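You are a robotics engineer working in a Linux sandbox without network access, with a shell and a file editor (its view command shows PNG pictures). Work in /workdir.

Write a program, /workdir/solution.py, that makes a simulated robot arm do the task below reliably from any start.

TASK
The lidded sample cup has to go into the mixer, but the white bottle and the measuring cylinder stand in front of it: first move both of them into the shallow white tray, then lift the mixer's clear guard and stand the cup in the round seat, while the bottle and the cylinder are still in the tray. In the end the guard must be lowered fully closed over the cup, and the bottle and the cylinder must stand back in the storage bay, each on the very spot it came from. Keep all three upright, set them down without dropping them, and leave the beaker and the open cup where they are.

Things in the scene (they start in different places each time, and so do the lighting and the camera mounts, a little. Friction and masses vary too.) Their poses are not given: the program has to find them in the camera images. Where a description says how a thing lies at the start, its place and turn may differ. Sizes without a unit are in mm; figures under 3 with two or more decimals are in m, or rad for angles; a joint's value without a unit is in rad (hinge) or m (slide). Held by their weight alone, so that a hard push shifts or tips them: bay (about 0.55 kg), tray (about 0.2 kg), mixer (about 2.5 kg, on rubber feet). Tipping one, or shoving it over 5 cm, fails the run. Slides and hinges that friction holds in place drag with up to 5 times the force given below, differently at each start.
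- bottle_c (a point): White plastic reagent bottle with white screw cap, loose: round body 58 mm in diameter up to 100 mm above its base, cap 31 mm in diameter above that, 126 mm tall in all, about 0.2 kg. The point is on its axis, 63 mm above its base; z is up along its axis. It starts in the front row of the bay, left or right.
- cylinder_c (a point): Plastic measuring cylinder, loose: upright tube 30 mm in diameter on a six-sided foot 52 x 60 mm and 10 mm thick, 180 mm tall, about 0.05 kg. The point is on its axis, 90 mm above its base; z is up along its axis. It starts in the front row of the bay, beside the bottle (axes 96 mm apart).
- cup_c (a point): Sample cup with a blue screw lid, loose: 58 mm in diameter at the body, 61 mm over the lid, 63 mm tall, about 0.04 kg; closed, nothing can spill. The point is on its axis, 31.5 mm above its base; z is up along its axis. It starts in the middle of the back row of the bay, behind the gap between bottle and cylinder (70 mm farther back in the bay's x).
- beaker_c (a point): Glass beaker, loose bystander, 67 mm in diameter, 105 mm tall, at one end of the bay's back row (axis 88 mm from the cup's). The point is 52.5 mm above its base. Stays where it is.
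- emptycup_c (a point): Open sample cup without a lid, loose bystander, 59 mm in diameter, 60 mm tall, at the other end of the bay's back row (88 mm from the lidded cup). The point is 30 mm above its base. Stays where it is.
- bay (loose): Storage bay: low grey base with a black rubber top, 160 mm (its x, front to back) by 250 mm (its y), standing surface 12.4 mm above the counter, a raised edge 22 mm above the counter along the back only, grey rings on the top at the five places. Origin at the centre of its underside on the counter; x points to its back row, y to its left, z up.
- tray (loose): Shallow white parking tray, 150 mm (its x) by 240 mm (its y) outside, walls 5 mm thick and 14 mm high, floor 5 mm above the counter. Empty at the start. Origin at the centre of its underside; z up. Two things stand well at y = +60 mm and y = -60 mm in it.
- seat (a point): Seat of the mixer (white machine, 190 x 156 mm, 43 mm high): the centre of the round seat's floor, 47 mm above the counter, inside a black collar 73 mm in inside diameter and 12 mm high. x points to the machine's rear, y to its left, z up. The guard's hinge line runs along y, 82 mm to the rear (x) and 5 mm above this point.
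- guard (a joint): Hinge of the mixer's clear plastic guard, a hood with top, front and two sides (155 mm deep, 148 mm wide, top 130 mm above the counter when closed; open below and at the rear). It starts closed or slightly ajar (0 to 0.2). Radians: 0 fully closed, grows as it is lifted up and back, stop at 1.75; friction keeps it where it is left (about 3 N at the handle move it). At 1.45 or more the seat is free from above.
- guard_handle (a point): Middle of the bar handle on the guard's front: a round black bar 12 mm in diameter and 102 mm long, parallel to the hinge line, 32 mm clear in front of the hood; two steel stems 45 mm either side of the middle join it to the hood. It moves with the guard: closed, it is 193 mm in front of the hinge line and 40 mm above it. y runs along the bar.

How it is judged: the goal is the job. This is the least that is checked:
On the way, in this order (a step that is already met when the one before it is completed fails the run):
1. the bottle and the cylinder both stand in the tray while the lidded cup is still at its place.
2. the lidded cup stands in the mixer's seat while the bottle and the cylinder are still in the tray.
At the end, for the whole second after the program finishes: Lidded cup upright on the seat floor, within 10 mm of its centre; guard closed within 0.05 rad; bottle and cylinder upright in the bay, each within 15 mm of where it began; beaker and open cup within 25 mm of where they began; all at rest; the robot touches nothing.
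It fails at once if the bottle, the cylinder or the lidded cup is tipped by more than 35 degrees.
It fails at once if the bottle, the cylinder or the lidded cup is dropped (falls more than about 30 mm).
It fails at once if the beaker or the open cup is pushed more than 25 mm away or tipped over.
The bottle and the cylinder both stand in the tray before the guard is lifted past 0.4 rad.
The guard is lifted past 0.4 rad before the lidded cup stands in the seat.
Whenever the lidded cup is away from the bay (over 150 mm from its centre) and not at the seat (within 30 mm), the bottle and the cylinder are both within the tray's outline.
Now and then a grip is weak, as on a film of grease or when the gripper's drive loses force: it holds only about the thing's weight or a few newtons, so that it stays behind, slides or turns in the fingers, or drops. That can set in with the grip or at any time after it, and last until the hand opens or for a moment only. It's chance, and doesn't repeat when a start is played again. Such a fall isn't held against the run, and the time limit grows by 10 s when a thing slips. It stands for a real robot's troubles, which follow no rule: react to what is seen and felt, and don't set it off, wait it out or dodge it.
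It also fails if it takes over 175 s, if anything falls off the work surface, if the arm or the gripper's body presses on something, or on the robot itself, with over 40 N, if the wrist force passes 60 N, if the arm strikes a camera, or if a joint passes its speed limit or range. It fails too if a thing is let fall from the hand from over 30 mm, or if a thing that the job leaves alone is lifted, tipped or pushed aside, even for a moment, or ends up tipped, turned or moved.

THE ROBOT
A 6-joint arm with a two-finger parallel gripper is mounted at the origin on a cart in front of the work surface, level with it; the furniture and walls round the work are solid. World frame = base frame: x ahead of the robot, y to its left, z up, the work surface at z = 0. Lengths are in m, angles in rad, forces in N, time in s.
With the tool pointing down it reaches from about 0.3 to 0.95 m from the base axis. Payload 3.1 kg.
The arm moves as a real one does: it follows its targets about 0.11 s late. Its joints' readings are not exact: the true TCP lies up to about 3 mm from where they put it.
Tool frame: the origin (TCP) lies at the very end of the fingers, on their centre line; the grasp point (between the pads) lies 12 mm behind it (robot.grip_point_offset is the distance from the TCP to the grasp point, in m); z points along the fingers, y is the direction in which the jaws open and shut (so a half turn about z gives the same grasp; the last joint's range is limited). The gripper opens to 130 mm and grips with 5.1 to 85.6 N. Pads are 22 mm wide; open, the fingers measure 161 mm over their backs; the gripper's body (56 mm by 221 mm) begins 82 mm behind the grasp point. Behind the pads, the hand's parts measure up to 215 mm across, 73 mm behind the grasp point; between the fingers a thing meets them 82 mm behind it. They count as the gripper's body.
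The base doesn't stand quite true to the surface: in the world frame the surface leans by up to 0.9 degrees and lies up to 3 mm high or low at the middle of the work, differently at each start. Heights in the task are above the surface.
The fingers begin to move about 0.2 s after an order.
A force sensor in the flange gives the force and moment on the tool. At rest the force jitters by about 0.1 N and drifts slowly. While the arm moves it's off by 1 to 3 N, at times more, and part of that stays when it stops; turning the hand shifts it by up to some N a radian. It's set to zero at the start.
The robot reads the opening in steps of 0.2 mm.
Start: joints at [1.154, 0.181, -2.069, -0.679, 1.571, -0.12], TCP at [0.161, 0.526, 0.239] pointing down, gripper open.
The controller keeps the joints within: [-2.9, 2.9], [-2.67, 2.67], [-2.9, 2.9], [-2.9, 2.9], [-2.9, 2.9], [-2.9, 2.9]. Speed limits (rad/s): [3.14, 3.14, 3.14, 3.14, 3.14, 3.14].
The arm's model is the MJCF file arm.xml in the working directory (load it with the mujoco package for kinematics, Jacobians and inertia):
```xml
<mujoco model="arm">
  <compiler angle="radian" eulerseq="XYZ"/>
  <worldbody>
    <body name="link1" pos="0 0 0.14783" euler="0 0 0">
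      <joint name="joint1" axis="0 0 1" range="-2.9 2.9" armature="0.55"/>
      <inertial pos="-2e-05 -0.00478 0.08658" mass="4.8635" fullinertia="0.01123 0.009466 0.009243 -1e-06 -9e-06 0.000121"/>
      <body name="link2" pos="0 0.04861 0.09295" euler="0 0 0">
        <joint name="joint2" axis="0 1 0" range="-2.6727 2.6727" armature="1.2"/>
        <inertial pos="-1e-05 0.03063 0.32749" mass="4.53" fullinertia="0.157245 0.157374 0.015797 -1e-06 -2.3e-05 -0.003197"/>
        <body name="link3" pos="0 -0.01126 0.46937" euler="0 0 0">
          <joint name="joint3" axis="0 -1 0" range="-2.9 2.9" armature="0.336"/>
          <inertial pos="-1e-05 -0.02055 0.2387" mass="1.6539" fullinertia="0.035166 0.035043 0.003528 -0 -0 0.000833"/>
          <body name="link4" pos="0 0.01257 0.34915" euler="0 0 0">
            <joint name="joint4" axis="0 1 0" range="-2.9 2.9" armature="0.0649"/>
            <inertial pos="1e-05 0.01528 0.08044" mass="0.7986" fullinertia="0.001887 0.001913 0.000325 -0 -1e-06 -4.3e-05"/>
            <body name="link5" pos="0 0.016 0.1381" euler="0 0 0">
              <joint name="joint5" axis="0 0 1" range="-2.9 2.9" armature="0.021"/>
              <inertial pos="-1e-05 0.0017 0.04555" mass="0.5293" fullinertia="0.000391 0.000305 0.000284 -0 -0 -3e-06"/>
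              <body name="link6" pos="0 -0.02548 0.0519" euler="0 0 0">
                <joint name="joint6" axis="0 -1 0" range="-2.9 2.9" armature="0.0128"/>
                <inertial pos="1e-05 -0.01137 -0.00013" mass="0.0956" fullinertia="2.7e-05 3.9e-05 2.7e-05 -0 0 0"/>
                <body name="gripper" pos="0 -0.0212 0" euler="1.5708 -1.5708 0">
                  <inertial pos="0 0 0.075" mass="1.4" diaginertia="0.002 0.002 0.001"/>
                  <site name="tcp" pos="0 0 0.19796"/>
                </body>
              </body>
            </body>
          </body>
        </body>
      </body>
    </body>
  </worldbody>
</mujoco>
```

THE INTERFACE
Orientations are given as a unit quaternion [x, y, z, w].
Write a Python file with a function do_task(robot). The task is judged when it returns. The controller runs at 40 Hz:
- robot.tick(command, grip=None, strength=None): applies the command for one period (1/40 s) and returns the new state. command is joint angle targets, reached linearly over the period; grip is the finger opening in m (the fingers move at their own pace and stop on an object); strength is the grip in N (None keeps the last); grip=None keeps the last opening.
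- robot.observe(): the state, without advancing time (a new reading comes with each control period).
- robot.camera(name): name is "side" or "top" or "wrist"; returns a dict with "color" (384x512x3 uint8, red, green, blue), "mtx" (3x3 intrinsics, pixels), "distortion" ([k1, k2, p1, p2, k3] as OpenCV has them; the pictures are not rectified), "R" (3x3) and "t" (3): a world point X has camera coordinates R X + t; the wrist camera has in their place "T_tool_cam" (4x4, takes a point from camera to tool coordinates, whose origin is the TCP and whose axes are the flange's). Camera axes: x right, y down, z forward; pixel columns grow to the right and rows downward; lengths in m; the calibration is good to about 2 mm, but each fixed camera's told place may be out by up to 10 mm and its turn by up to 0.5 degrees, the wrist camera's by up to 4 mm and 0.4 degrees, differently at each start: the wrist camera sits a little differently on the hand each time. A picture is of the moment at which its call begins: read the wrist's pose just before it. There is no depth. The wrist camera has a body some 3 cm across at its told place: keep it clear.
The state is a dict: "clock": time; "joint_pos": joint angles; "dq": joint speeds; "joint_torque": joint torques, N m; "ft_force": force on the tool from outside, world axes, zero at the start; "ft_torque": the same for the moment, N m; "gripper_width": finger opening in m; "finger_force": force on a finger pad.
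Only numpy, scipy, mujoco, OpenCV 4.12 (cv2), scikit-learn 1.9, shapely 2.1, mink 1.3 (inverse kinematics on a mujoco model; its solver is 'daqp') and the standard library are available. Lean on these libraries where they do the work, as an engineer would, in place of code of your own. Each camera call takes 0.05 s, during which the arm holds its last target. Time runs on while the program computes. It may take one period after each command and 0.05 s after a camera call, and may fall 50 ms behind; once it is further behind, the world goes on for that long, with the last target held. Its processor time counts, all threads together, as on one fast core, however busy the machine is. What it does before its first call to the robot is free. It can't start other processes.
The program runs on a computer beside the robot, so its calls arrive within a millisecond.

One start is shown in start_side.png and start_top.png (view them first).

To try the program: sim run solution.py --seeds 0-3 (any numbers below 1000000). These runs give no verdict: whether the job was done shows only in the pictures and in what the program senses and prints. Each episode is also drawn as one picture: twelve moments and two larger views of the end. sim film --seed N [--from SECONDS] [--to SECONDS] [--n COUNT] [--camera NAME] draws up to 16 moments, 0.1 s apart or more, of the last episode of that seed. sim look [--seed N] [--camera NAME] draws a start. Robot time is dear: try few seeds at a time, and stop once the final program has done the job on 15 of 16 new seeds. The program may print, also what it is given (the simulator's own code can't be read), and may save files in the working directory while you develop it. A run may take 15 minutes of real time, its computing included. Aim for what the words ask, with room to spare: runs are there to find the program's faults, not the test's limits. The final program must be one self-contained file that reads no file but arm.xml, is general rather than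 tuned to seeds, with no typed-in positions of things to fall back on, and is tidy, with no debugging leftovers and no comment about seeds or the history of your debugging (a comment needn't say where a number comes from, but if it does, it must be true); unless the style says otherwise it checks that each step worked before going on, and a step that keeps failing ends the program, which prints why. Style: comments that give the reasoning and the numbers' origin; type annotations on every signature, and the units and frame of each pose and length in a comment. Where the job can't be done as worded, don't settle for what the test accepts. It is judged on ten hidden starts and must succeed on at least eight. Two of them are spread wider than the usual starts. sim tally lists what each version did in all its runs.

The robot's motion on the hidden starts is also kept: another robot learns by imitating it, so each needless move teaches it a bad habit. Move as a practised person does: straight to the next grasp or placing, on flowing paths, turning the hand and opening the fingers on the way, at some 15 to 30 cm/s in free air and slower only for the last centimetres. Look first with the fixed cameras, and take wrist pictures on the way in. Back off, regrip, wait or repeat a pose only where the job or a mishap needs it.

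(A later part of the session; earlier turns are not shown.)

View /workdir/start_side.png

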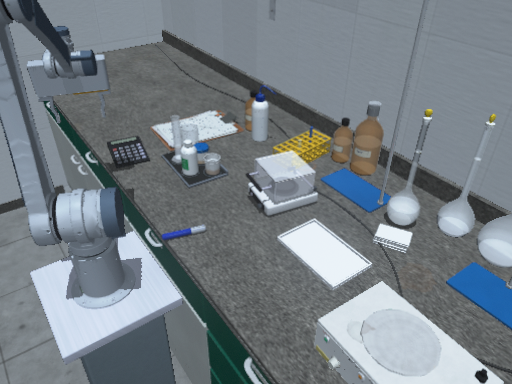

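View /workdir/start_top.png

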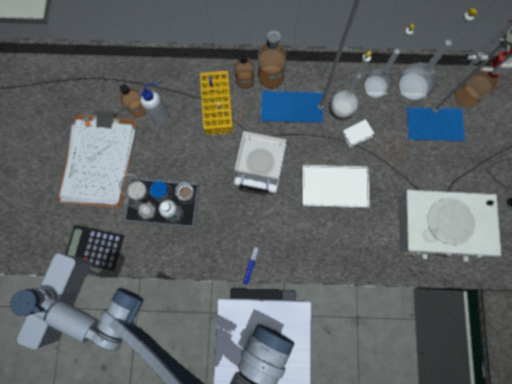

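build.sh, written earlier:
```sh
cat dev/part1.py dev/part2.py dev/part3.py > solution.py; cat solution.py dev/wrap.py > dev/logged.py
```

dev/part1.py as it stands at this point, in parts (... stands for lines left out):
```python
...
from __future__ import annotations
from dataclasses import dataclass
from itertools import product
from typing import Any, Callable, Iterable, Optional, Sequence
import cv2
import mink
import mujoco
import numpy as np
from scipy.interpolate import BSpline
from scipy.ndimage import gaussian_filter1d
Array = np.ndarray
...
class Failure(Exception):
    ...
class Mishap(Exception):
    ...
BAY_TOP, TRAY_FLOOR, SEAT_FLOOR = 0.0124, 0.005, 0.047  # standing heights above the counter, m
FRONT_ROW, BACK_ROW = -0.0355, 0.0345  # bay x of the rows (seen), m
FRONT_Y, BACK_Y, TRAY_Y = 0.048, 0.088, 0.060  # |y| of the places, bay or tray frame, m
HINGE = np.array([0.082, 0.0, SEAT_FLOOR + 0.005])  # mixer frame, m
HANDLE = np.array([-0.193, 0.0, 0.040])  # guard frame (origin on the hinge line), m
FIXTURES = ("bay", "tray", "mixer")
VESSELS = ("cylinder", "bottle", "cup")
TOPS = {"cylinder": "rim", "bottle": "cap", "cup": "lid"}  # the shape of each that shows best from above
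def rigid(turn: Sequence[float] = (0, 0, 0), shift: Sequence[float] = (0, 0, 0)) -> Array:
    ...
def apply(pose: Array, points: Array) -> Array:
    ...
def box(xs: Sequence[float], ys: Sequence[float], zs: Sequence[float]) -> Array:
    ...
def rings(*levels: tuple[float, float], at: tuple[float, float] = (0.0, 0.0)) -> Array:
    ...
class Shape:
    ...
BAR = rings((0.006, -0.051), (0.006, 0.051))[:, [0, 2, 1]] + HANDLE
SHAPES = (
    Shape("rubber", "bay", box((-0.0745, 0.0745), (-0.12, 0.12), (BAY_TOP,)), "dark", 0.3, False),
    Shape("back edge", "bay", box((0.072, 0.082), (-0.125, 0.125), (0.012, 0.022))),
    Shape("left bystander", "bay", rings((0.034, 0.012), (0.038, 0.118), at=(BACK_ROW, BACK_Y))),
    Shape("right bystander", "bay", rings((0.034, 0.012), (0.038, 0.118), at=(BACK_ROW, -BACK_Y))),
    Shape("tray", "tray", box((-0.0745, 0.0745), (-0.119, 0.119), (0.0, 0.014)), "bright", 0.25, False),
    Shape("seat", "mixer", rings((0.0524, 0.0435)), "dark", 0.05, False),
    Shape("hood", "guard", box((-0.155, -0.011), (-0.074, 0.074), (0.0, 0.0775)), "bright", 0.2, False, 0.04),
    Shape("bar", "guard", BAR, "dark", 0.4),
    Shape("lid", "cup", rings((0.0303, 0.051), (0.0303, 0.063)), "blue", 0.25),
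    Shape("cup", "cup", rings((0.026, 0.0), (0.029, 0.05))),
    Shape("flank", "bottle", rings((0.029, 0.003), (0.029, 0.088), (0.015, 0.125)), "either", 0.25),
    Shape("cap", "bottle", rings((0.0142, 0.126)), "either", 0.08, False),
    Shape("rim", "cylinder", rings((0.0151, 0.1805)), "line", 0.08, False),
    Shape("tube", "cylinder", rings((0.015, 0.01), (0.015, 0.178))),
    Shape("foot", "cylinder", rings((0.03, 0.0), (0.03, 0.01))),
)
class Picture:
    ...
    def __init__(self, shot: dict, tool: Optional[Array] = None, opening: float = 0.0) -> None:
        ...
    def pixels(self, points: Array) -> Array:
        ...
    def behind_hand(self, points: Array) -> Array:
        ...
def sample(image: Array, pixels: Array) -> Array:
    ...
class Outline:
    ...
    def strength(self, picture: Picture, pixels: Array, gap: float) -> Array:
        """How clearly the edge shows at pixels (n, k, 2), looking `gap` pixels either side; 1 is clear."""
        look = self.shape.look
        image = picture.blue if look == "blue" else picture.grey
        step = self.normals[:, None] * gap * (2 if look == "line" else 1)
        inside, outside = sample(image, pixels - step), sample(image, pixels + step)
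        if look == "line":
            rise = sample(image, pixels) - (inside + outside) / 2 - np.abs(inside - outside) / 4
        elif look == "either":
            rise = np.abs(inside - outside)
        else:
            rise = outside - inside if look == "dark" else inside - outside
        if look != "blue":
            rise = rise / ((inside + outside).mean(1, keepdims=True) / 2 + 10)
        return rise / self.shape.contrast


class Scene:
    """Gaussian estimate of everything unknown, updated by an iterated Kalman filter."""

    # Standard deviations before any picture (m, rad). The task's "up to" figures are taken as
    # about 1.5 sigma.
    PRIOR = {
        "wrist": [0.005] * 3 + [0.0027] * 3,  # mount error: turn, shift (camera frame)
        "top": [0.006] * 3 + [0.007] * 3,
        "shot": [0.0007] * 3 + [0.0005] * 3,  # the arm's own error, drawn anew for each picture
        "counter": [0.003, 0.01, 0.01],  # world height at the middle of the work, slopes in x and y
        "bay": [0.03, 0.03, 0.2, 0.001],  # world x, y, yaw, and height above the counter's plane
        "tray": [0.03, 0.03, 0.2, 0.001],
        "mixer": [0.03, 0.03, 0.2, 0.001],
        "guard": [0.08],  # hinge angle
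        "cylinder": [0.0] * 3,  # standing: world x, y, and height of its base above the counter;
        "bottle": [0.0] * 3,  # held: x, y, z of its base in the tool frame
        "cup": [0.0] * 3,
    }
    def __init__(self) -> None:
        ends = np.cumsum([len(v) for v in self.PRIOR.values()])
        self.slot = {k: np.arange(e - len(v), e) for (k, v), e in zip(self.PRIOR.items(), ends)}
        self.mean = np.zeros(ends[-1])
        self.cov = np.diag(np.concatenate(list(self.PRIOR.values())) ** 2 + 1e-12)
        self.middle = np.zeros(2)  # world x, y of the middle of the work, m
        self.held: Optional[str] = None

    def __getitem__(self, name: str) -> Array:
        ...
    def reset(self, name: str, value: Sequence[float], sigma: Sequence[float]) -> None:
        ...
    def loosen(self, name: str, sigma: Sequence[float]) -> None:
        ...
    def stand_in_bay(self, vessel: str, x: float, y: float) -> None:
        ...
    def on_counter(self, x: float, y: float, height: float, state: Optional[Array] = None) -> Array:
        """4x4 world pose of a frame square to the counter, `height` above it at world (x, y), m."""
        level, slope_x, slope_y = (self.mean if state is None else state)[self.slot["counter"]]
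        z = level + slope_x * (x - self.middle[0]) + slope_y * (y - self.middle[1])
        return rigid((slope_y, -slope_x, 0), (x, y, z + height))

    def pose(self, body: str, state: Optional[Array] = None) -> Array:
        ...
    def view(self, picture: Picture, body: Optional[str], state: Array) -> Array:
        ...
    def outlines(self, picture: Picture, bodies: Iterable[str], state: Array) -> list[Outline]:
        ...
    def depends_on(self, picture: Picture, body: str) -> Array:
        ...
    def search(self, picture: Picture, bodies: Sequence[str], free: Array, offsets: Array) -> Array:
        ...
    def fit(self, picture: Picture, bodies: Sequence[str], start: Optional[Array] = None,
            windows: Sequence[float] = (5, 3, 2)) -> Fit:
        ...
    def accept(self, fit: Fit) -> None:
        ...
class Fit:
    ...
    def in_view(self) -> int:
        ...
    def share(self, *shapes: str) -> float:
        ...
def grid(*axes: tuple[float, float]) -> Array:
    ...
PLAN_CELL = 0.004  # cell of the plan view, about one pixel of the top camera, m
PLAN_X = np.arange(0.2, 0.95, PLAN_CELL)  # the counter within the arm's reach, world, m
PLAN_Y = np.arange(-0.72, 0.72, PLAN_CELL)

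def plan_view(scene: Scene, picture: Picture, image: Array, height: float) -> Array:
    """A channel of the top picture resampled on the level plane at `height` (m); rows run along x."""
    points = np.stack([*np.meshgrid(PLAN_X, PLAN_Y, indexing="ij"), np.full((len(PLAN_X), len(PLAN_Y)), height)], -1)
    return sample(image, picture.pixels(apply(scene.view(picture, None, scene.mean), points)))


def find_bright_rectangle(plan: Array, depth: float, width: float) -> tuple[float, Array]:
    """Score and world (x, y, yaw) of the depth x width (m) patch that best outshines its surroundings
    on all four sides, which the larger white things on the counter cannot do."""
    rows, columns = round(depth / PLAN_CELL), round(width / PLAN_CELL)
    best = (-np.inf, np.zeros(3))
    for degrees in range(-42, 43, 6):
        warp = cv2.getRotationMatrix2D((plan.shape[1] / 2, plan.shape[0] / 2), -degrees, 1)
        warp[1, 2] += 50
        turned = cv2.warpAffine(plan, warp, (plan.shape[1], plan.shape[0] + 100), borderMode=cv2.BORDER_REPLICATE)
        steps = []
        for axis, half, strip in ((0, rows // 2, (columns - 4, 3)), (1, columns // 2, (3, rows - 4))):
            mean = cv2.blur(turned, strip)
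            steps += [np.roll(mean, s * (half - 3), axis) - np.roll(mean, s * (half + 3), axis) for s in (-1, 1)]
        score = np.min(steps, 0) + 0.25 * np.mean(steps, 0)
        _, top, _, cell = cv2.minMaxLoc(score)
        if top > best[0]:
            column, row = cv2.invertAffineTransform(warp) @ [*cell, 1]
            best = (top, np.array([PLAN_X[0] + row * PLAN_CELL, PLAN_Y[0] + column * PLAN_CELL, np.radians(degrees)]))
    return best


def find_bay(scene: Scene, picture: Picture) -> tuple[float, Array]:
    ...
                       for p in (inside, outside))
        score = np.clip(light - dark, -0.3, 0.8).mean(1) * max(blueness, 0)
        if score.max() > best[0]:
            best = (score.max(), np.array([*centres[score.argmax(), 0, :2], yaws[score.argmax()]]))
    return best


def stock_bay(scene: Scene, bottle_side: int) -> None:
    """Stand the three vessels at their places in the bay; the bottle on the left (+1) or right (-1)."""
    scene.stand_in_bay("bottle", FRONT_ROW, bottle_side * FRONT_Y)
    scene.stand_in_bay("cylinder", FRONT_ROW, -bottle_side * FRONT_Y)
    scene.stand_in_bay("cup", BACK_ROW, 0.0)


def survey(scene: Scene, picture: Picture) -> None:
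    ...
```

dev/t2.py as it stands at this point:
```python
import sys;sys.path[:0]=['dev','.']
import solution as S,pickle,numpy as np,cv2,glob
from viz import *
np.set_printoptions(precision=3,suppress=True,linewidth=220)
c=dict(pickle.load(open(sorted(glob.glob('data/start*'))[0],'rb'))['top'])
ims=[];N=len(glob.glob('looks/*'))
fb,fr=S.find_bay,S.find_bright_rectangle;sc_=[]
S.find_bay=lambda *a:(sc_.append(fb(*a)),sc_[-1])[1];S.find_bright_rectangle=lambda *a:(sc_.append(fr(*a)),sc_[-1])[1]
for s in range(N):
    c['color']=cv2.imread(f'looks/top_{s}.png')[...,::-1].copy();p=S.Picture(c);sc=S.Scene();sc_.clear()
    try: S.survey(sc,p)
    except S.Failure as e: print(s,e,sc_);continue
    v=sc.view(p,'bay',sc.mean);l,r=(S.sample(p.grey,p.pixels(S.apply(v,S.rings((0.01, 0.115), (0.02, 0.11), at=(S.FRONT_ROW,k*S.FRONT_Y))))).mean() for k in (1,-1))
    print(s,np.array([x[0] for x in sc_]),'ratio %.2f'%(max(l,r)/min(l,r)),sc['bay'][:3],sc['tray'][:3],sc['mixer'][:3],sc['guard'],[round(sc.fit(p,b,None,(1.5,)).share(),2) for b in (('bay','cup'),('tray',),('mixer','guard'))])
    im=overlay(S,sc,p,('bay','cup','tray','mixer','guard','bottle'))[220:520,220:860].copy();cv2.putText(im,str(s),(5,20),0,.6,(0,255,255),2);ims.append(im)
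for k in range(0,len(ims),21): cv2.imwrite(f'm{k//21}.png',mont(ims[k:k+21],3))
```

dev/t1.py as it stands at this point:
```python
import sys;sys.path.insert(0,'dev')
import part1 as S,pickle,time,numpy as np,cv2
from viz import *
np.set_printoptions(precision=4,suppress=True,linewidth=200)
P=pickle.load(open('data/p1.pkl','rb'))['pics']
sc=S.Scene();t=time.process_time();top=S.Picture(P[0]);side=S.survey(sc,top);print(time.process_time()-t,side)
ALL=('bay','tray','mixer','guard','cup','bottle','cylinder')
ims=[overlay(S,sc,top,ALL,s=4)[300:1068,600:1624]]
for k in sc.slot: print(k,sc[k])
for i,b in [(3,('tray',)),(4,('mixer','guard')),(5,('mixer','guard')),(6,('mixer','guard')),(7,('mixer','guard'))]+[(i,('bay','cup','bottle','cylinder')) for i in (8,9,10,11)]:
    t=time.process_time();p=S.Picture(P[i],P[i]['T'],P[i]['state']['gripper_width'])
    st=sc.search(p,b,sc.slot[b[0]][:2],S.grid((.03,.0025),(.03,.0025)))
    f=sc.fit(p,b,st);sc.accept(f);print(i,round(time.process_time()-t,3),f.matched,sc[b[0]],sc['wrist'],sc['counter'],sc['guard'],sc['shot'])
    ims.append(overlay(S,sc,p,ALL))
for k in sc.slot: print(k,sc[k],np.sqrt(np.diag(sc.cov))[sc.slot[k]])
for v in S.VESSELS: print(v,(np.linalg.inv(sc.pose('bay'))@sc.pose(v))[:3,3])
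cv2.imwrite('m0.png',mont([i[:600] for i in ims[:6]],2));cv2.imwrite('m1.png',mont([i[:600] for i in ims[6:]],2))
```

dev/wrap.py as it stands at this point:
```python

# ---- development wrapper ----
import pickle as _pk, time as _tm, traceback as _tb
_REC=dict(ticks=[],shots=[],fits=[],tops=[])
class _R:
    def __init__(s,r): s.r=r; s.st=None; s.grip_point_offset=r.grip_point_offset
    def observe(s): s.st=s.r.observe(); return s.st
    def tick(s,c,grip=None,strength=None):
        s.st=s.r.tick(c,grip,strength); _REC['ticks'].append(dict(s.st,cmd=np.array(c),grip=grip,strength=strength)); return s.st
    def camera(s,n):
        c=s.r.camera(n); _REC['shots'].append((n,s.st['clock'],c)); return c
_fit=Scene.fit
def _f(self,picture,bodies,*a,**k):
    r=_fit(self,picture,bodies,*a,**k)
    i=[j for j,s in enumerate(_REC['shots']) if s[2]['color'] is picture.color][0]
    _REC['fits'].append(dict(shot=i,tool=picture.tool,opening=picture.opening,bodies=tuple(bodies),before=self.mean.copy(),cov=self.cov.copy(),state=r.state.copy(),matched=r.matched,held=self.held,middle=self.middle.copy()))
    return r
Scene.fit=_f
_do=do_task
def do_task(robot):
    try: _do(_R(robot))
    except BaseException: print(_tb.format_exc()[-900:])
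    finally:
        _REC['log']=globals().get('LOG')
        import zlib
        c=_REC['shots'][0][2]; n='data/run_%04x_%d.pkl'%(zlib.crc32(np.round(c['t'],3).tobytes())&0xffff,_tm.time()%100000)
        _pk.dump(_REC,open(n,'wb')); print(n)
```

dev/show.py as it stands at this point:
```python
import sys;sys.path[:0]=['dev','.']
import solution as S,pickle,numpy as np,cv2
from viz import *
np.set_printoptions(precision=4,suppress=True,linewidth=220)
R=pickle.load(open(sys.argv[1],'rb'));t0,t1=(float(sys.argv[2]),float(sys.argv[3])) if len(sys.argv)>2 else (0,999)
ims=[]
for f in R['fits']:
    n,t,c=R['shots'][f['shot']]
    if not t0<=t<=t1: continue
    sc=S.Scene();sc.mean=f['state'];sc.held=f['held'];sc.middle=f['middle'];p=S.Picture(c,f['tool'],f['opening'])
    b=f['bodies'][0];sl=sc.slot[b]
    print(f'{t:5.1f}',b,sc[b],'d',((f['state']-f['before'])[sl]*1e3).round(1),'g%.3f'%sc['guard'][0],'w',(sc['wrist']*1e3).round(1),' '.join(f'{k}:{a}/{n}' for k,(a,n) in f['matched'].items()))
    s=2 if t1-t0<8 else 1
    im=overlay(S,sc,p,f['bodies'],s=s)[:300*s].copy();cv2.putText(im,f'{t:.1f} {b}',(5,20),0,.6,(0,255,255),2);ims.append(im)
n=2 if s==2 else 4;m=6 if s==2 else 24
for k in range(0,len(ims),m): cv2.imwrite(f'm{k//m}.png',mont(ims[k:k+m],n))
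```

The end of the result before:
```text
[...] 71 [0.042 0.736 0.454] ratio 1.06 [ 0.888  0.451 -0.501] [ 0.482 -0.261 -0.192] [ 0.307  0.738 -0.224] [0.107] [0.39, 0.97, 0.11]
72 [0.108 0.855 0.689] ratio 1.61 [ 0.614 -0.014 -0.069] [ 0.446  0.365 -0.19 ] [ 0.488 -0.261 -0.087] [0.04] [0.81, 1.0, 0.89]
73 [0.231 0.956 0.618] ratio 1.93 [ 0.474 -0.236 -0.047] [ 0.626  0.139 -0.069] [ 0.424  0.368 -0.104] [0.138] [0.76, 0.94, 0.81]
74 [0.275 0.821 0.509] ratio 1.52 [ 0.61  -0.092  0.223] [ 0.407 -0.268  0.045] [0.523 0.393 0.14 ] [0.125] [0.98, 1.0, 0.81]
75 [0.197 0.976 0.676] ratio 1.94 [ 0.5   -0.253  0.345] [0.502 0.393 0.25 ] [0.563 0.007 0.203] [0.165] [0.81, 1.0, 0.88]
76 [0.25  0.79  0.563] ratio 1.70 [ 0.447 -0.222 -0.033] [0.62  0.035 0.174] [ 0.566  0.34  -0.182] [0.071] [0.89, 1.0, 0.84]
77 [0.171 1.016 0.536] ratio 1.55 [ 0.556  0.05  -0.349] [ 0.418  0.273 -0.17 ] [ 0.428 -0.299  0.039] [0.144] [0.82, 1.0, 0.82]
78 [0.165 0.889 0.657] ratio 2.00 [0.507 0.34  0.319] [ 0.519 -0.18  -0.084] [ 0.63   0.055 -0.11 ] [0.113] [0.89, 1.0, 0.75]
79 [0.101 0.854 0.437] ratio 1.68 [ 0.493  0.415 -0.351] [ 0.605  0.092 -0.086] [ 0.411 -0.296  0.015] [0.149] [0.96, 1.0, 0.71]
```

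```bash
cd /workdir; python - <<'E'
s=open('dev/part1.py').read()
i=s.index("def find_bright_rectangle");j=s.index("def stock_bay")
s=s[:i]+'''def peaks(score: Array, count: int) -> list[tuple[float, int, int]]:
    """Value, row and column of a plan view's highest maxima that lie at least 6 cm apart."""
    found = []
    for _ in range(count):
        _, value, _, (column, row) = cv2.minMaxLoc(score)
        cv2.circle(score, (column, row), 15, -10.0, -1)
        found.append((value, row, column))
    return found


def bright_rectangles(plan: Array, depth: float, width: float) -> list[Array]:
    """World (x, y, yaw; m, rad) of the depth x width (m) patches that best outshine their surroundings
    on all four sides, which the larger white things on the counter cannot do. The best comes first."""
    rows, columns = round(depth / PLAN_CELL), round(width / PLAN_CELL)
    size, yaws, scores = (plan.shape[1], plan.shape[0] + 100), np.arange(-42, 43, 6), []
    for degrees in yaws:
        warp = cv2.getRotationMatrix2D((plan.shape[1] / 2, plan.shape[0] / 2), -float(degrees), 1)
        warp[1, 2] += 50
        turned = cv2.warpAffine(plan, warp, size, borderMode=cv2.BORDER_REPLICATE)
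        steps = []
        for axis, half, strip in ((0, rows // 2, (columns - 4, 3)), (1, columns // 2, (3, rows - 4))):
            mean = cv2.blur(turned, strip)
            steps += [np.roll(mean, s * (half - 3), axis) - np.roll(mean, s * (half + 3), axis) for s in (-1, 1)]
        scores.append(cv2.warpAffine(np.min(steps, 0) + 0.25 * np.mean(steps, 0), warp, plan.shape[::-1],
                                     flags=cv2.WARP_INVERSE_MAP | cv2.INTER_LINEAR))
    scores = np.array(scores)
    return [np.array([PLAN_X[row], PLAN_Y[column], np.radians(yaws[scores[:, row, column].argmax()])])
            for _, row, column in peaks(scores.max(0), 5)]


def bay_candidates(scene: Scene, picture: Picture) -> list[Array]:
    """World (x, y, yaw; m, rad) of lid-sized blue discs on black rectangles. The best comes first."""
    blue = plan_view(scene, picture, picture.blue, BAY_TOP + 0.063)
    discs = cv2.blur(blue, (11, 11)) - 1.5 * cv2.blur(blue, (27, 27))
    to_camera = scene.view(picture, None, scene.mean)
    # Points just within and just beyond the bay's front and side edges, bay frame, m.
    across, along = np.linspace(-0.11, 0.11, 23), np.linspace(-0.068, 0.0, 7)
    inside, outside = (np.vstack([box((-0.08 - out,), across, (BAY_TOP,)),
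                                  box(along, (-0.125 - out, 0.125 + out), (BAY_TOP,))]) for out in (-0.011, 0.007))
    yaws = np.radians(np.arange(-70, 70, 1.5))
    turns = np.array([rigid((0, 0, yaw))[:3, :3].T for yaw in yaws])
    found = []
    for blueness, row, column in peaks(discs, 5):
        centres = [PLAN_X[row], PLAN_Y[column], 0] - BACK_ROW * turns[:, :1]
        dark, light = (np.log(sample(picture.grey, picture.pixels(apply(to_camera, p @ turns + centres))) + 5)
                       for p in (inside, outside))
        score = np.clip(light - dark, -0.3, 0.8).mean(1) * max(blueness, 0)
        found.append((score.max(), np.array([*centres[score.argmax(), 0, :2], yaws[score.argmax()]])))
    return [place for _, place in sorted(found, key=lambda item: -item[0])]


'''+s[j:s.index("def stock_bay")]+'''def stock_bay(scene: Scene, picture: Picture) -> None:
    """Stand the three vessels at their places in the bay, the bottle on the side the top picture shows."""
    # The bottle's shoulder is opaque white; at that height the other place shows only clear tube.
    to_camera = scene.view(picture, "bay", scene.mean)
    shoulders = [rings((0.01, 0.115), (0.02, 0.11), at=(FRONT_ROW, side * FRONT_Y)) for side in (1, -1)]
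    left, right = (sample(picture.grey, picture.pixels(apply(to_camera, s))).mean() for s in shoulders)
    side = 1 if left > right else -1
    scene.stand_in_bay("bottle", FRONT_ROW, side * FRONT_Y)
    scene.stand_in_bay("cylinder", FRONT_ROW, -side * FRONT_Y)
    scene.stand_in_bay("cup", BACK_ROW, 0.0)


def survey(scene: Scene, picture: Picture) -> None:
    """Start the estimate from the top picture: each fixture is the candidate that its outline fits."""
    brightness = np.log(picture.grey + 5)
    candidates = {
        ("bay", "cup"): bay_candidates(scene, picture),
        ("tray",): bright_rectangles(plan_view(scene, picture, brightness, 0.014), 0.15, 0.24),
        # Housing and hood together, as they show on a plane at the hood's mid height.
        ("mixer", "guard"): bright_rectangles(plan_view(scene, picture, brightness, 0.09), 0.195, 0.16)}
    scene.reset("guard", [0.1], Scene.PRIOR["guard"])
    for bodies, places in candidates.items():
        fixture, fits = bodies[0], []
        for place in places:
            scene.reset(fixture, [*place, 0], Scene.PRIOR[fixture])
            if fixture == "bay":
                stock_bay(scene, picture)
            start = scene.search(picture, bodies, scene.slot[fixture][:3], grid((0.02, 0.004), (0.016, 0.004), (0.09, 0.03)))
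            fits.append(scene.fit(picture, bodies, start, (2, 1.5, 1.5)))
            if fits[-1].share() > 0.75:
                break
        best = max(fits, key=Fit.share)
        if best.share() < 0.5:
            raise Failure(f"the top camera does not show the {fixture}")
        scene.accept(best)
        # A pixel is 3.5 mm here and the picture is soft, so the fit is less sure than it reckons.
        scene.loosen(fixture, [0.004, 0.004, 0.015, 0])
    scene.loosen("guard", [0.05])
    stock_bay(scene, picture)
'''
s=s.replace('''        self.middle = np.zeros(2)  # world x, y of the middle of the work, m\n''','')
s=s.replace("z = level + slope_x * (x - self.middle[0]) + slope_y * (y - self.middle[1])","z = level + slope_x * (x - 0.5) + slope_y * y")
s=s.replace("# world height at the middle of the work, slopes in x and y","# world height 0.5 m ahead of the base, slopes in x and y")
open('dev/part1.py','w').write(s)
s=open('dev/t2.py').read()
s=s.replace("fb,fr=S.find_bay,S.find_bright_rectangle;sc_=[]","import time;sc_=[];ff=S.Scene.fit").replace("S.find_bay=lambda *a:(sc_.append(fb(*a)),sc_[-1])[1];S.find_bright_rectangle=lambda *a:(sc_.append(fr(*a)),sc_[-1])[1]","S.Scene.fit=lambda *a:(r:=ff(*a),sc_.append([r.share()]))[0]")
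s=s.replace("    try: S.survey(sc,p)","    t=time.process_time()\n    try: S.survey(sc,p)").replace("print(s,np.array","print(s,'%.2f'%(time.process_time()-t),np.array").replace(",[round(sc.fit(p,b,None,(1.5,)).share(),2) for b in (('bay','cup'),('tray',),('mixer','guard'))]","")
open('dev/t2.py','w').write(s)
E
sed -i 's/,middle=self.middle.copy()//' dev/wrap.py; sed -i "s/;sc.middle=f\['middle'\]//" dev/show.py
sh dev/build.sh; OMP_NUM_THREADS=1 python dev/t2.py
```

View /workdir/m3.png

```text
0 0.10 [0.918 1.    0.829] ratio 1.56 [ 0.439 -0.215 -0.461] [0.48  0.339 0.086] [ 0.569  0.016 -0.203] [0.107]
1 0.10 [0.988 0.953 0.856] ratio 1.73 [ 0.52   0.4   -0.006] [ 0.566 -0.227 -0.026] [0.643 0.015 0.026] [0.101]
2 0.18 [0.704 0.369 0.254 0.35  0.148 1.    0.745 0.062 0.109 0.149 0.125] ratio 1.63 [ 0.595  0.052 -0.191] [ 0.443  0.353 -0.157] [ 0.508 -0.297 -0.112] [0.119]
3 0.10 [0.856 1.    0.828] ratio 1.75 [0.452 0.332 0.039] [ 0.499 -0.292 -0.131] [ 0.558 -0.008  0.022] [0.028]
4 0.10 [1.    1.    0.831] ratio 1.73 [ 0.517 -0.049  0.136] [ 0.401  0.313 -0.068] [ 0.43  -0.328  0.052] [0.06]
5 0.10 [0.765 1.    0.851] ratio 2.03 [ 0.417 -0.278 -0.327] [ 0.542 -0.015 -0.157] [ 0.483  0.334 -0.083] [0.058]
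6 0.09 [0.929 1.    0.807] ratio 1.82 [ 0.465 -0.219 -0.335] [ 0.568  0.103 -0.096] [0.479 0.353 0.117] [0.09]
7 0.10 [0.99  0.938 0.753] ratio 2.11 [ 0.536 -0.199  0.133] [0.428 0.342 0.137] [ 0.635  0.083 -0.073] [0.108]
8 0.10 [0.776 1.    0.863] ratio 1.84 [ 0.574 -0.009  0.067] [ 0.499 -0.296  0.04 ] [ 0.488  0.388 -0.01 ] [0.033]
9 0.15 [0.937 1.    0.745 0.068 0.208 0.237 0.338] ratio 1.69 [ 0.445 -0.28   0.267] [0.568 0.259 0.08 ] [ 0.619  0.007 -0.256] [0.032]
10 0.10 [0.867 1.    0.753] ratio 1.71 [ 0.51  -0.264 -0.023] [0.414 0.285 0.252] [0.635 0.007 0.05 ] [0.056]
11 0.10 [0.898 0.984 0.825] ratio 1.57 [ 0.58  -0.003 -0.399] [ 0.454 -0.277 -0.173] [ 0.536  0.344 -0.019] [0.109]
12 0.10 [0.845 0.984 0.851] ratio 1.62 [ 0.443 -0.212  0.216] [ 0.419  0.304 -0.177] [ 0.637  0.058 -0.014] [0.035]
13 0.10 [1.    1.    0.868] ratio 1.53 [ 0.438 -0.265 -0.11 ] [ 0.412  0.327 -0.188] [0.598 0.018 0.123] [0.077]
14 0.10 [0.949 1.    0.882] ratio 1.69 [0.388 0.337 0.406] [ 0.392 -0.197  0.08 ] [ 0.58   0.034 -0.183] [0.085]
15 0.10 [1.    1.    0.882] ratio 1.71 [ 0.53  -0.001 -0.475] [ 0.45  -0.298 -0.123] [0.43  0.369 0.074] [0.059]
16 0.15 [0.804 1.    0.707 0.068 0.213 0.299 0.217] ratio 1.81 [ 0.459 -0.258 -0.416] [0.563 0.272 0.106] [ 0.639 -0.037  0.031] [0.035]
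17 0.10 [0.99  0.984 0.876] ratio 1.62 [ 0.583 -0.014 -0.259] [ 0.449 -0.283  0.055] [0.435 0.348 0.049] [0.081]
18 0.13 [0.745 0.377 0.242 0.146 0.235 1.    0.826] ratio 1.71 [ 0.639  0.028 -0.065] [ 0.55  -0.257 -0.035] [0.455 0.375 0.038] [0.082]
19 0.10 [0.929 0.969 0.874] ratio 1.69 [ 0.521  0.337 -0.558] [ 0.416 -0.203  0.015] [ 0.634 -0.056 -0.032] [0.143]
20 0.10 [0.949 1.    0.875] ratio 1.46 [0.598 0.001 0.374] [ 0.465 -0.276  0.209] [ 0.541  0.378 -0.077] [0.11]
21 0.15 [0.816 0.969 0.702 0.062 0.194 0.144 0.119] ratio 1.74 [ 0.488 -0.204 -0.261] [ 0.555  0.121 -0.174] [0.479 0.38  0.054] [0.106]
22 0.10 [0.813 1.    0.794] ratio 1.96 [ 0.518 -0.264 -0.172] [0.611 0.014 0.098] [ 0.544  0.312 -0.218] [0.168]
23 0.09 [0.918 1.    0.819] ratio 1.56 [ 0.58   0.159 -0.035] [ 0.403  0.337 -0.046] [ 0.533 -0.236  0.017] [0.09]
24 0.10 [0.98  1.    0.838] ratio 1.72 [0.527 0.069 0.145] [ 0.475  0.383 -0.175] [ 0.458 -0.308 -0.035] [0.027]
25 0.10 [0.937 1.    0.769] ratio 1.76 [ 0.441 -0.292  0.025] [0.505 0.213 0.194] [ 0.63  -0.105  0.243] [0.032]
26 0.09 [0.917 1.    0.902] ratio 1.98 [ 0.615  0.26  -0.272] [ 0.555 -0.258 -0.187] [ 0.633  0.012 -0.113] [0.188]
27 0.13 [0.714 0.468 0.155 0.239 0.265 1.    0.882] ratio 1.90 [0.657 0.071 0.017] [ 0.462  0.307 -0.147] [ 0.546 -0.252 -0.171] [0.164]
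28 0.14 [0.99  0.984 0.7   0.063 0.195 0.163 0.312] ratio 1.54 [ 0.417  0.304 -0.065] [ 0.446 -0.169  0.257] [ 0.627 -0.045  0.199] [0.018]
29 0.09 [0.827 1.    0.838] ratio 1.52 [ 0.508 -0.027 -0.247] [ 0.47   0.324 -0.074] [ 0.442 -0.343  0.02 ] [0.117]
30 0.14 [0.825 0.984 0.739 0.087 0.062 0.087 0.15 ] ratio 2.02 [ 0.435 -0.283 -0.018] [ 0.556  0.08  -0.181] [0.465 0.407 0.029] [0.072]
31 0.14 [0.932 0.969 0.688 0.112 0.106 0.18  0.181] ratio 1.90 [ 0.502 -0.291  0.382] [ 0.428  0.26  -0.062] [ 0.643 -0.071  0.26 ] [0.099]
32 0.10 [0.929 1.    0.826] ratio 1.73 [0.481 0.13  0.021] [ 0.449 -0.233  0.131] [0.411 0.417 0.084] [0.108]
33 0.10 [0.948 1.    0.783] ratio 1.82 [ 0.36  -0.237 -0.219] [ 0.529  0.354 -0.089] [ 0.598  0.035 -0.283] [0.13]
34 0.09 [1.    1.    0.795] ratio 1.74 [0.582 0.012 0.169] [ 0.556 -0.274  0.179] [0.511 0.364 0.092] [0.024]
35 0.09 [1.    1.    0.863] ratio 1.89 [ 0.456 -0.262  0.217] [0.496 0.049 0.184] [ 0.407  0.325 -0.095] [0.049]
36 0.09 [0.988 1.    0.912] ratio 2.05 [ 0.501  0.375 -0.31 ] [ 0.541 -0.08   0.096] [ 0.435 -0.311 -0.089] [0.024]
37 0.09 [0.908 1.    0.856] ratio 1.96 [0.593 0.022 0.401] [ 0.442  0.343 -0.168] [ 0.459 -0.243  0.084] [0.044]
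38 0.09 [0.99  0.984 0.95 ] ratio 1.78 [ 0.585 -0.016  0.009] [ 0.381 -0.213 -0.108] [ 0.494  0.251 -0.276] [0.036]
39 0.09 [0.837 1.    0.856] ratio 1.85 [0.49  0.259 0.174] [ 0.647 -0.037 -0.098] [ 0.52  -0.288  0.064] [0.107]
40 0.09 [0.968 1.    0.795] ratio 1.97 [ 0.57   0.262 -0.364] [ 0.605 -0.055 -0.211] [ 0.484 -0.311 -0.304] [0.068]
41 0.09 [0.959 0.969 0.844] ratio 1.72 [ 0.495 -0.201 -0.03 ] [0.571 0.082 0.028] [0.511 0.355 0.136] [0.028]
42 0.09 [0.907 1.    0.863] ratio 1.71 [ 0.552 -0.032 -0.353] [0.45  0.301 0.032] [ 0.375 -0.285  0.096] [0.096]
43 0.09 [0.947 1.    0.826] ratio 1.71 [0.469 0.304 0.297] [ 0.593  0.019 -0.084] [ 0.502 -0.326  0.163] [0.109]
44 0.09 [0.929 1.    0.875] ratio 1.42 [0.428 0.279 0.137] [ 0.634 -0.023 -0.058] [ 0.463 -0.255 -0.026] [0.056]
45 0.09 [0.937 1.    0.783] ratio 1.67 [ 0.462 -0.234  0.283] [0.428 0.336 0.056] [0.552 0.108 0.157] [0.192]
46 0.09 [0.949 1.    0.789] ratio 1.84 [ 0.583 -0.014 -0.267] [0.549 0.289 0.118] [ 0.497 -0.34  -0.001] [0.112]
47 0.09 [0.957 1.    0.919] ratio 2.08 [ 0.558  0.365 -0.103] [ 0.389 -0.24   0.07 ] [ 0.586 -0.091  0.039] [0.19]
48 0.17 [0.735 0.328 0.156 0.146 0.255 1.    0.658 0.062 0.131 0.253 0.144] ratio 1.88 [0.602 0.133 0.268] [ 0.543 -0.19   0.055] [ 0.461  0.418 -0.137] [0.163]
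49 0.09 [1.    1.    0.812] ratio 1.86 [ 0.513  0.344 -0.086] [0.6   0.006 0.152] [ 0.446 -0.27   0.011] [0.154]
50 0.09 [0.887 0.984 0.782] ratio 1.56 [ 0.502 -0.208  0.218] [ 0.497  0.291 -0.001] [ 0.569  0.057 -0.057] [0.133]
51 0.09 [0.949 1.    0.851] ratio 1.62 [0.532 0.036 0.139] [ 0.462 -0.266  0.167] [0.409 0.349 0.192] [0.15]
52 0.09 [0.929 1.    0.891] ratio 1.56 [0.467 0.375 0.315] [ 0.411 -0.271 -0.142] [0.592 0.017 0.037] [0.082]
53 0.09 [0.837 1.    0.863] ratio 1.57 [ 0.554 -0.017 -0.279] [ 0.428 -0.3   -0.083] [ 0.577  0.312 -0.244] [0.008]
54 0.09 [0.949 1.    0.831] ratio 1.60 [ 0.477  0.269 -0.287] [ 0.637  0.057 -0.11 ] [ 0.523 -0.178  0.115] [0.04]
55 0.09 [0.969 1.    0.857] ratio 2.12 [ 0.448 -0.258 -0.191] [0.528 0.078 0.308] [0.394 0.335 0.172] [0.073]
56 0.09 [0.907 1.    0.822] ratio 1.48 [ 0.46  -0.227  0.206] [0.47  0.365 0.034] [0.626 0.006 0.115] [0.045]
57 0.09 [0.867 1.    0.901] ratio 1.59 [ 0.505  0.029 -0.362] [ 0.389 -0.271  0.009] [ 0.427  0.343 -0.077] [0.067]
58 0.09 [0.939 1.    0.756] ratio 1.45 [0.529 0.006 0.001] [ 0.469  0.343 -0.157] [ 0.469 -0.313 -0.101] [0.162]
59 0.09 [0.889 1.    0.9  ] ratio 2.12 [0.35  0.318 0.218] [ 0.472 -0.028  0.31 ] [ 0.452 -0.329  0.196] [0.058]
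60 0.09 [0.99  1.    0.863] ratio 1.53 [0.44  0.223 0.143] [ 0.636 -0.092  0.179] [ 0.411 -0.331 -0.214] [0.03]
61 0.09 [1.    1.    0.882] ratio 1.61 [ 0.474 -0.214  0.579] [0.628 0.011 0.166] [0.464 0.321 0.02 ] [0.047]
62 0.09 [0.969 0.984 0.844] ratio 1.61 [ 0.419 -0.19  -0.212] [0.62  0.069 0.101] [ 0.58   0.346 -0.232] [0.047]
63 0.09 [0.989 0.906 0.762] ratio 1.87 [ 0.547  0.372 -0.151] [ 0.636  0.06  -0.104] [ 0.518 -0.207 -0.023] [0.131]
64 0.09 [0.968 1.    0.856] ratio 2.18 [ 0.395 -0.301  0.009] [ 0.534  0.355 -0.045] [ 0.571  0.106 -0.065] [0.088]
65 0.09 [0.946 1.    0.857] ratio 1.72 [ 0.47  -0.225  0.337] [ 0.636  0.022 -0.184] [ 0.507  0.284 -0.187] [0.111]
66 0.10 [0.806 0.969 0.789] ratio 1.50 [0.443 0.209 0.205] [ 0.628 -0.101 -0.026] [ 0.508 -0.339 -0.003] [0.108]
67 0.13 [0.717 0.316 0.136 0.213 0.288 1.    0.833] ratio 1.59 [0.473 0.332 0.38 ] [ 0.391 -0.296 -0.075] [ 0.595 -0.04  -0.21 ] [0.078]
68 0.09 [0.933 0.969 0.781] ratio 1.60 [0.512 0.373 0.082] [ 0.6    0.094 -0.031] [ 0.511 -0.288  0.072] [0.167]
69 0.10 [0.897 0.984 0.844] ratio 1.74 [ 0.621 -0.015  0.151] [ 0.515  0.347 -0.027] [ 0.423 -0.289  0.088] [0.09]
70 0.09 [0.979 1.    0.887] ratio 1.74 [0.516 0.299 0.352] [ 0.633  0.003 -0.1  ] [ 0.484 -0.259  0.038] [0.036]
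71 0.14 [0.969 0.984 0.696 0.05  0.214 0.256 0.112] ratio 1.43 [0.544 0.043 0.208] [ 0.483 -0.26  -0.193] [ 0.43   0.346 -0.124] [0.146]
72 0.09 [0.949 1.    0.863] ratio 1.61 [ 0.614 -0.014 -0.069] [ 0.446  0.365 -0.19 ] [ 0.487 -0.261 -0.094] [0.045]
73 0.09 [0.845 0.953 0.77 ] ratio 1.94 [ 0.474 -0.236 -0.047] [ 0.626  0.14  -0.07 ] [ 0.422  0.368 -0.103] [0.172]
74 0.09 [1.    0.984 0.812] ratio 1.52 [ 0.61  -0.092  0.223] [ 0.407 -0.268  0.045] [0.522 0.393 0.141] [0.125]
75 0.09 [0.823 1.    0.875] ratio 1.93 [ 0.5   -0.253  0.345] [0.502 0.393 0.25 ] [0.563 0.007 0.203] [0.166]
76 0.09 [0.959 1.    0.844] ratio 1.70 [ 0.447 -0.222 -0.033] [0.62  0.036 0.172] [ 0.566  0.34  -0.183] [0.072]
77 0.09 [0.806 1.    0.819] ratio 1.55 [ 0.556  0.049 -0.349] [ 0.418  0.273 -0.171] [ 0.428 -0.299  0.039] [0.145]
78 0.14 [0.978 1.    0.739 0.056 0.144 0.145 0.135] ratio 2.00 [0.507 0.34  0.319] [ 0.52  -0.18  -0.084] [ 0.631  0.055 -0.11 ] [0.113]
79 0.09 [0.95  1.    0.781] ratio 1.67 [ 0.493  0.414 -0.351] [ 0.606  0.091 -0.087] [ 0.409 -0.295  0.014] [0.182]
```

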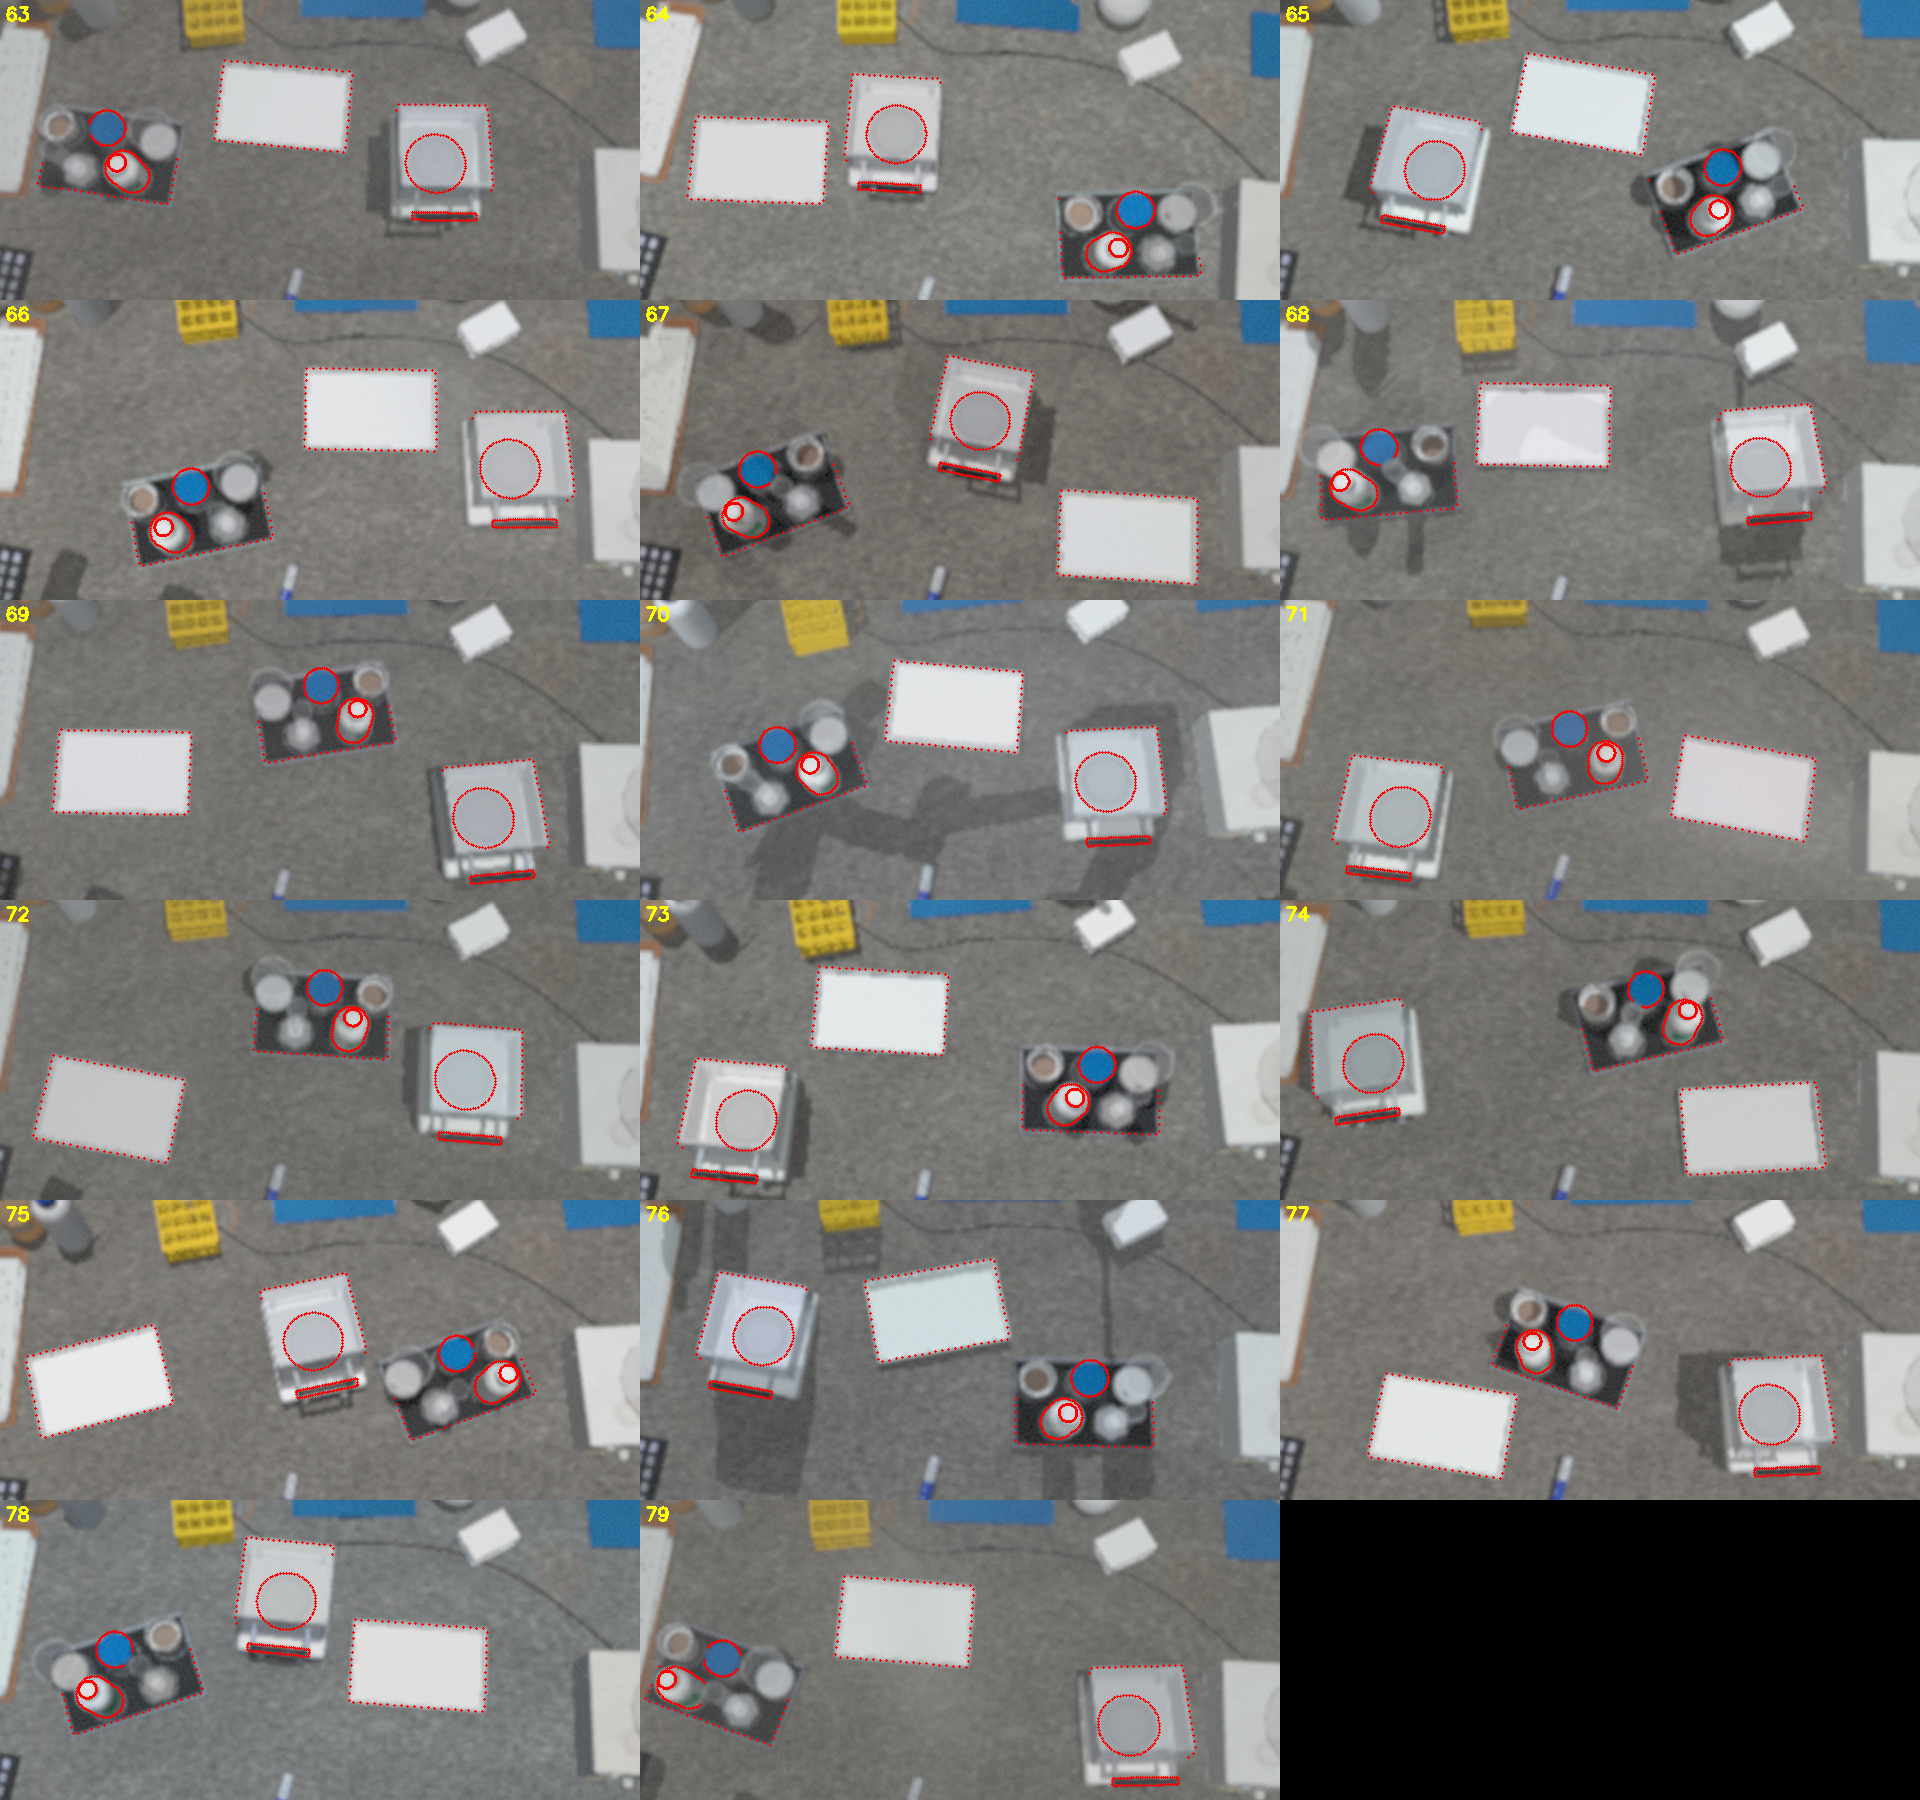

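```bash
cd /workdir; sed -i 's/peaks(discs, 5)/peaks(discs, 12)/; s/key=lambda item: -item\[0\])\]/key=lambda item: -item[0])[:5]]/' dev/part1.py; sh dev/build.sh; mkdir -p data/old; mv data/run* data/old; sim run dev/logged.py --seeds 2-3;  sim run dev/logged.py --seeds 70-71
```

```text
seed 2: ran (47.24 s, 0.19 s of it while the program computed)
  peaks (forces smoothed over 0.04 s; joint_speed as a share of its limit): {'wrist_N': 20.53, 'joint_speed': 0.49}
  printed:
    the hand has bumped into something
    done
    data/run_e603_15147.pkl
seed 3: ran (51.49 s, 0.07 s of it while the program computed)
  peaks (forces smoothed over 0.04 s; joint_speed as a share of its limit): {'wrist_N': 17.85, 'joint_speed': 0.48}
  printed:
    the cylinder does not stand where it was let go
    done
    data/run_a18c_15144.pkl
seed 2 drawn, picture: /workdir/pics/film_12_2.png
seed 3 drawn, picture: /workdir/pics/film_12_3.png
2 run
seed 70: ran (10.2 s, 0.07 s of it while the program computed)
  peaks (forces smoothed over 0.04 s; joint_speed as a share of its limit): {'wrist_N': 6.67, 'joint_speed': 0.38}
  printed:
    the cylinder does not stand where it was let go
    given up: the cylinder is not to be seen standing; it may have fallen over
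    data/run_35c8_15165.pkl
seed 71: ran (44.6 s, 0.1 s of it while the program computed)
  peaks (forces smoothed over 0.04 s; joint_speed as a share of its limit): {'wrist_N': 17.28, 'joint_speed': 0.47}
  printed:
    the cylinder has slid -1 mm in the fingers
    done
    data/run_ef7e_15198.pkl
seed 70 drawn, picture: /workdir/pics/film_14_70.png
seed 71 drawn, picture: /workdir/pics/film_14_71.png
2 run
```

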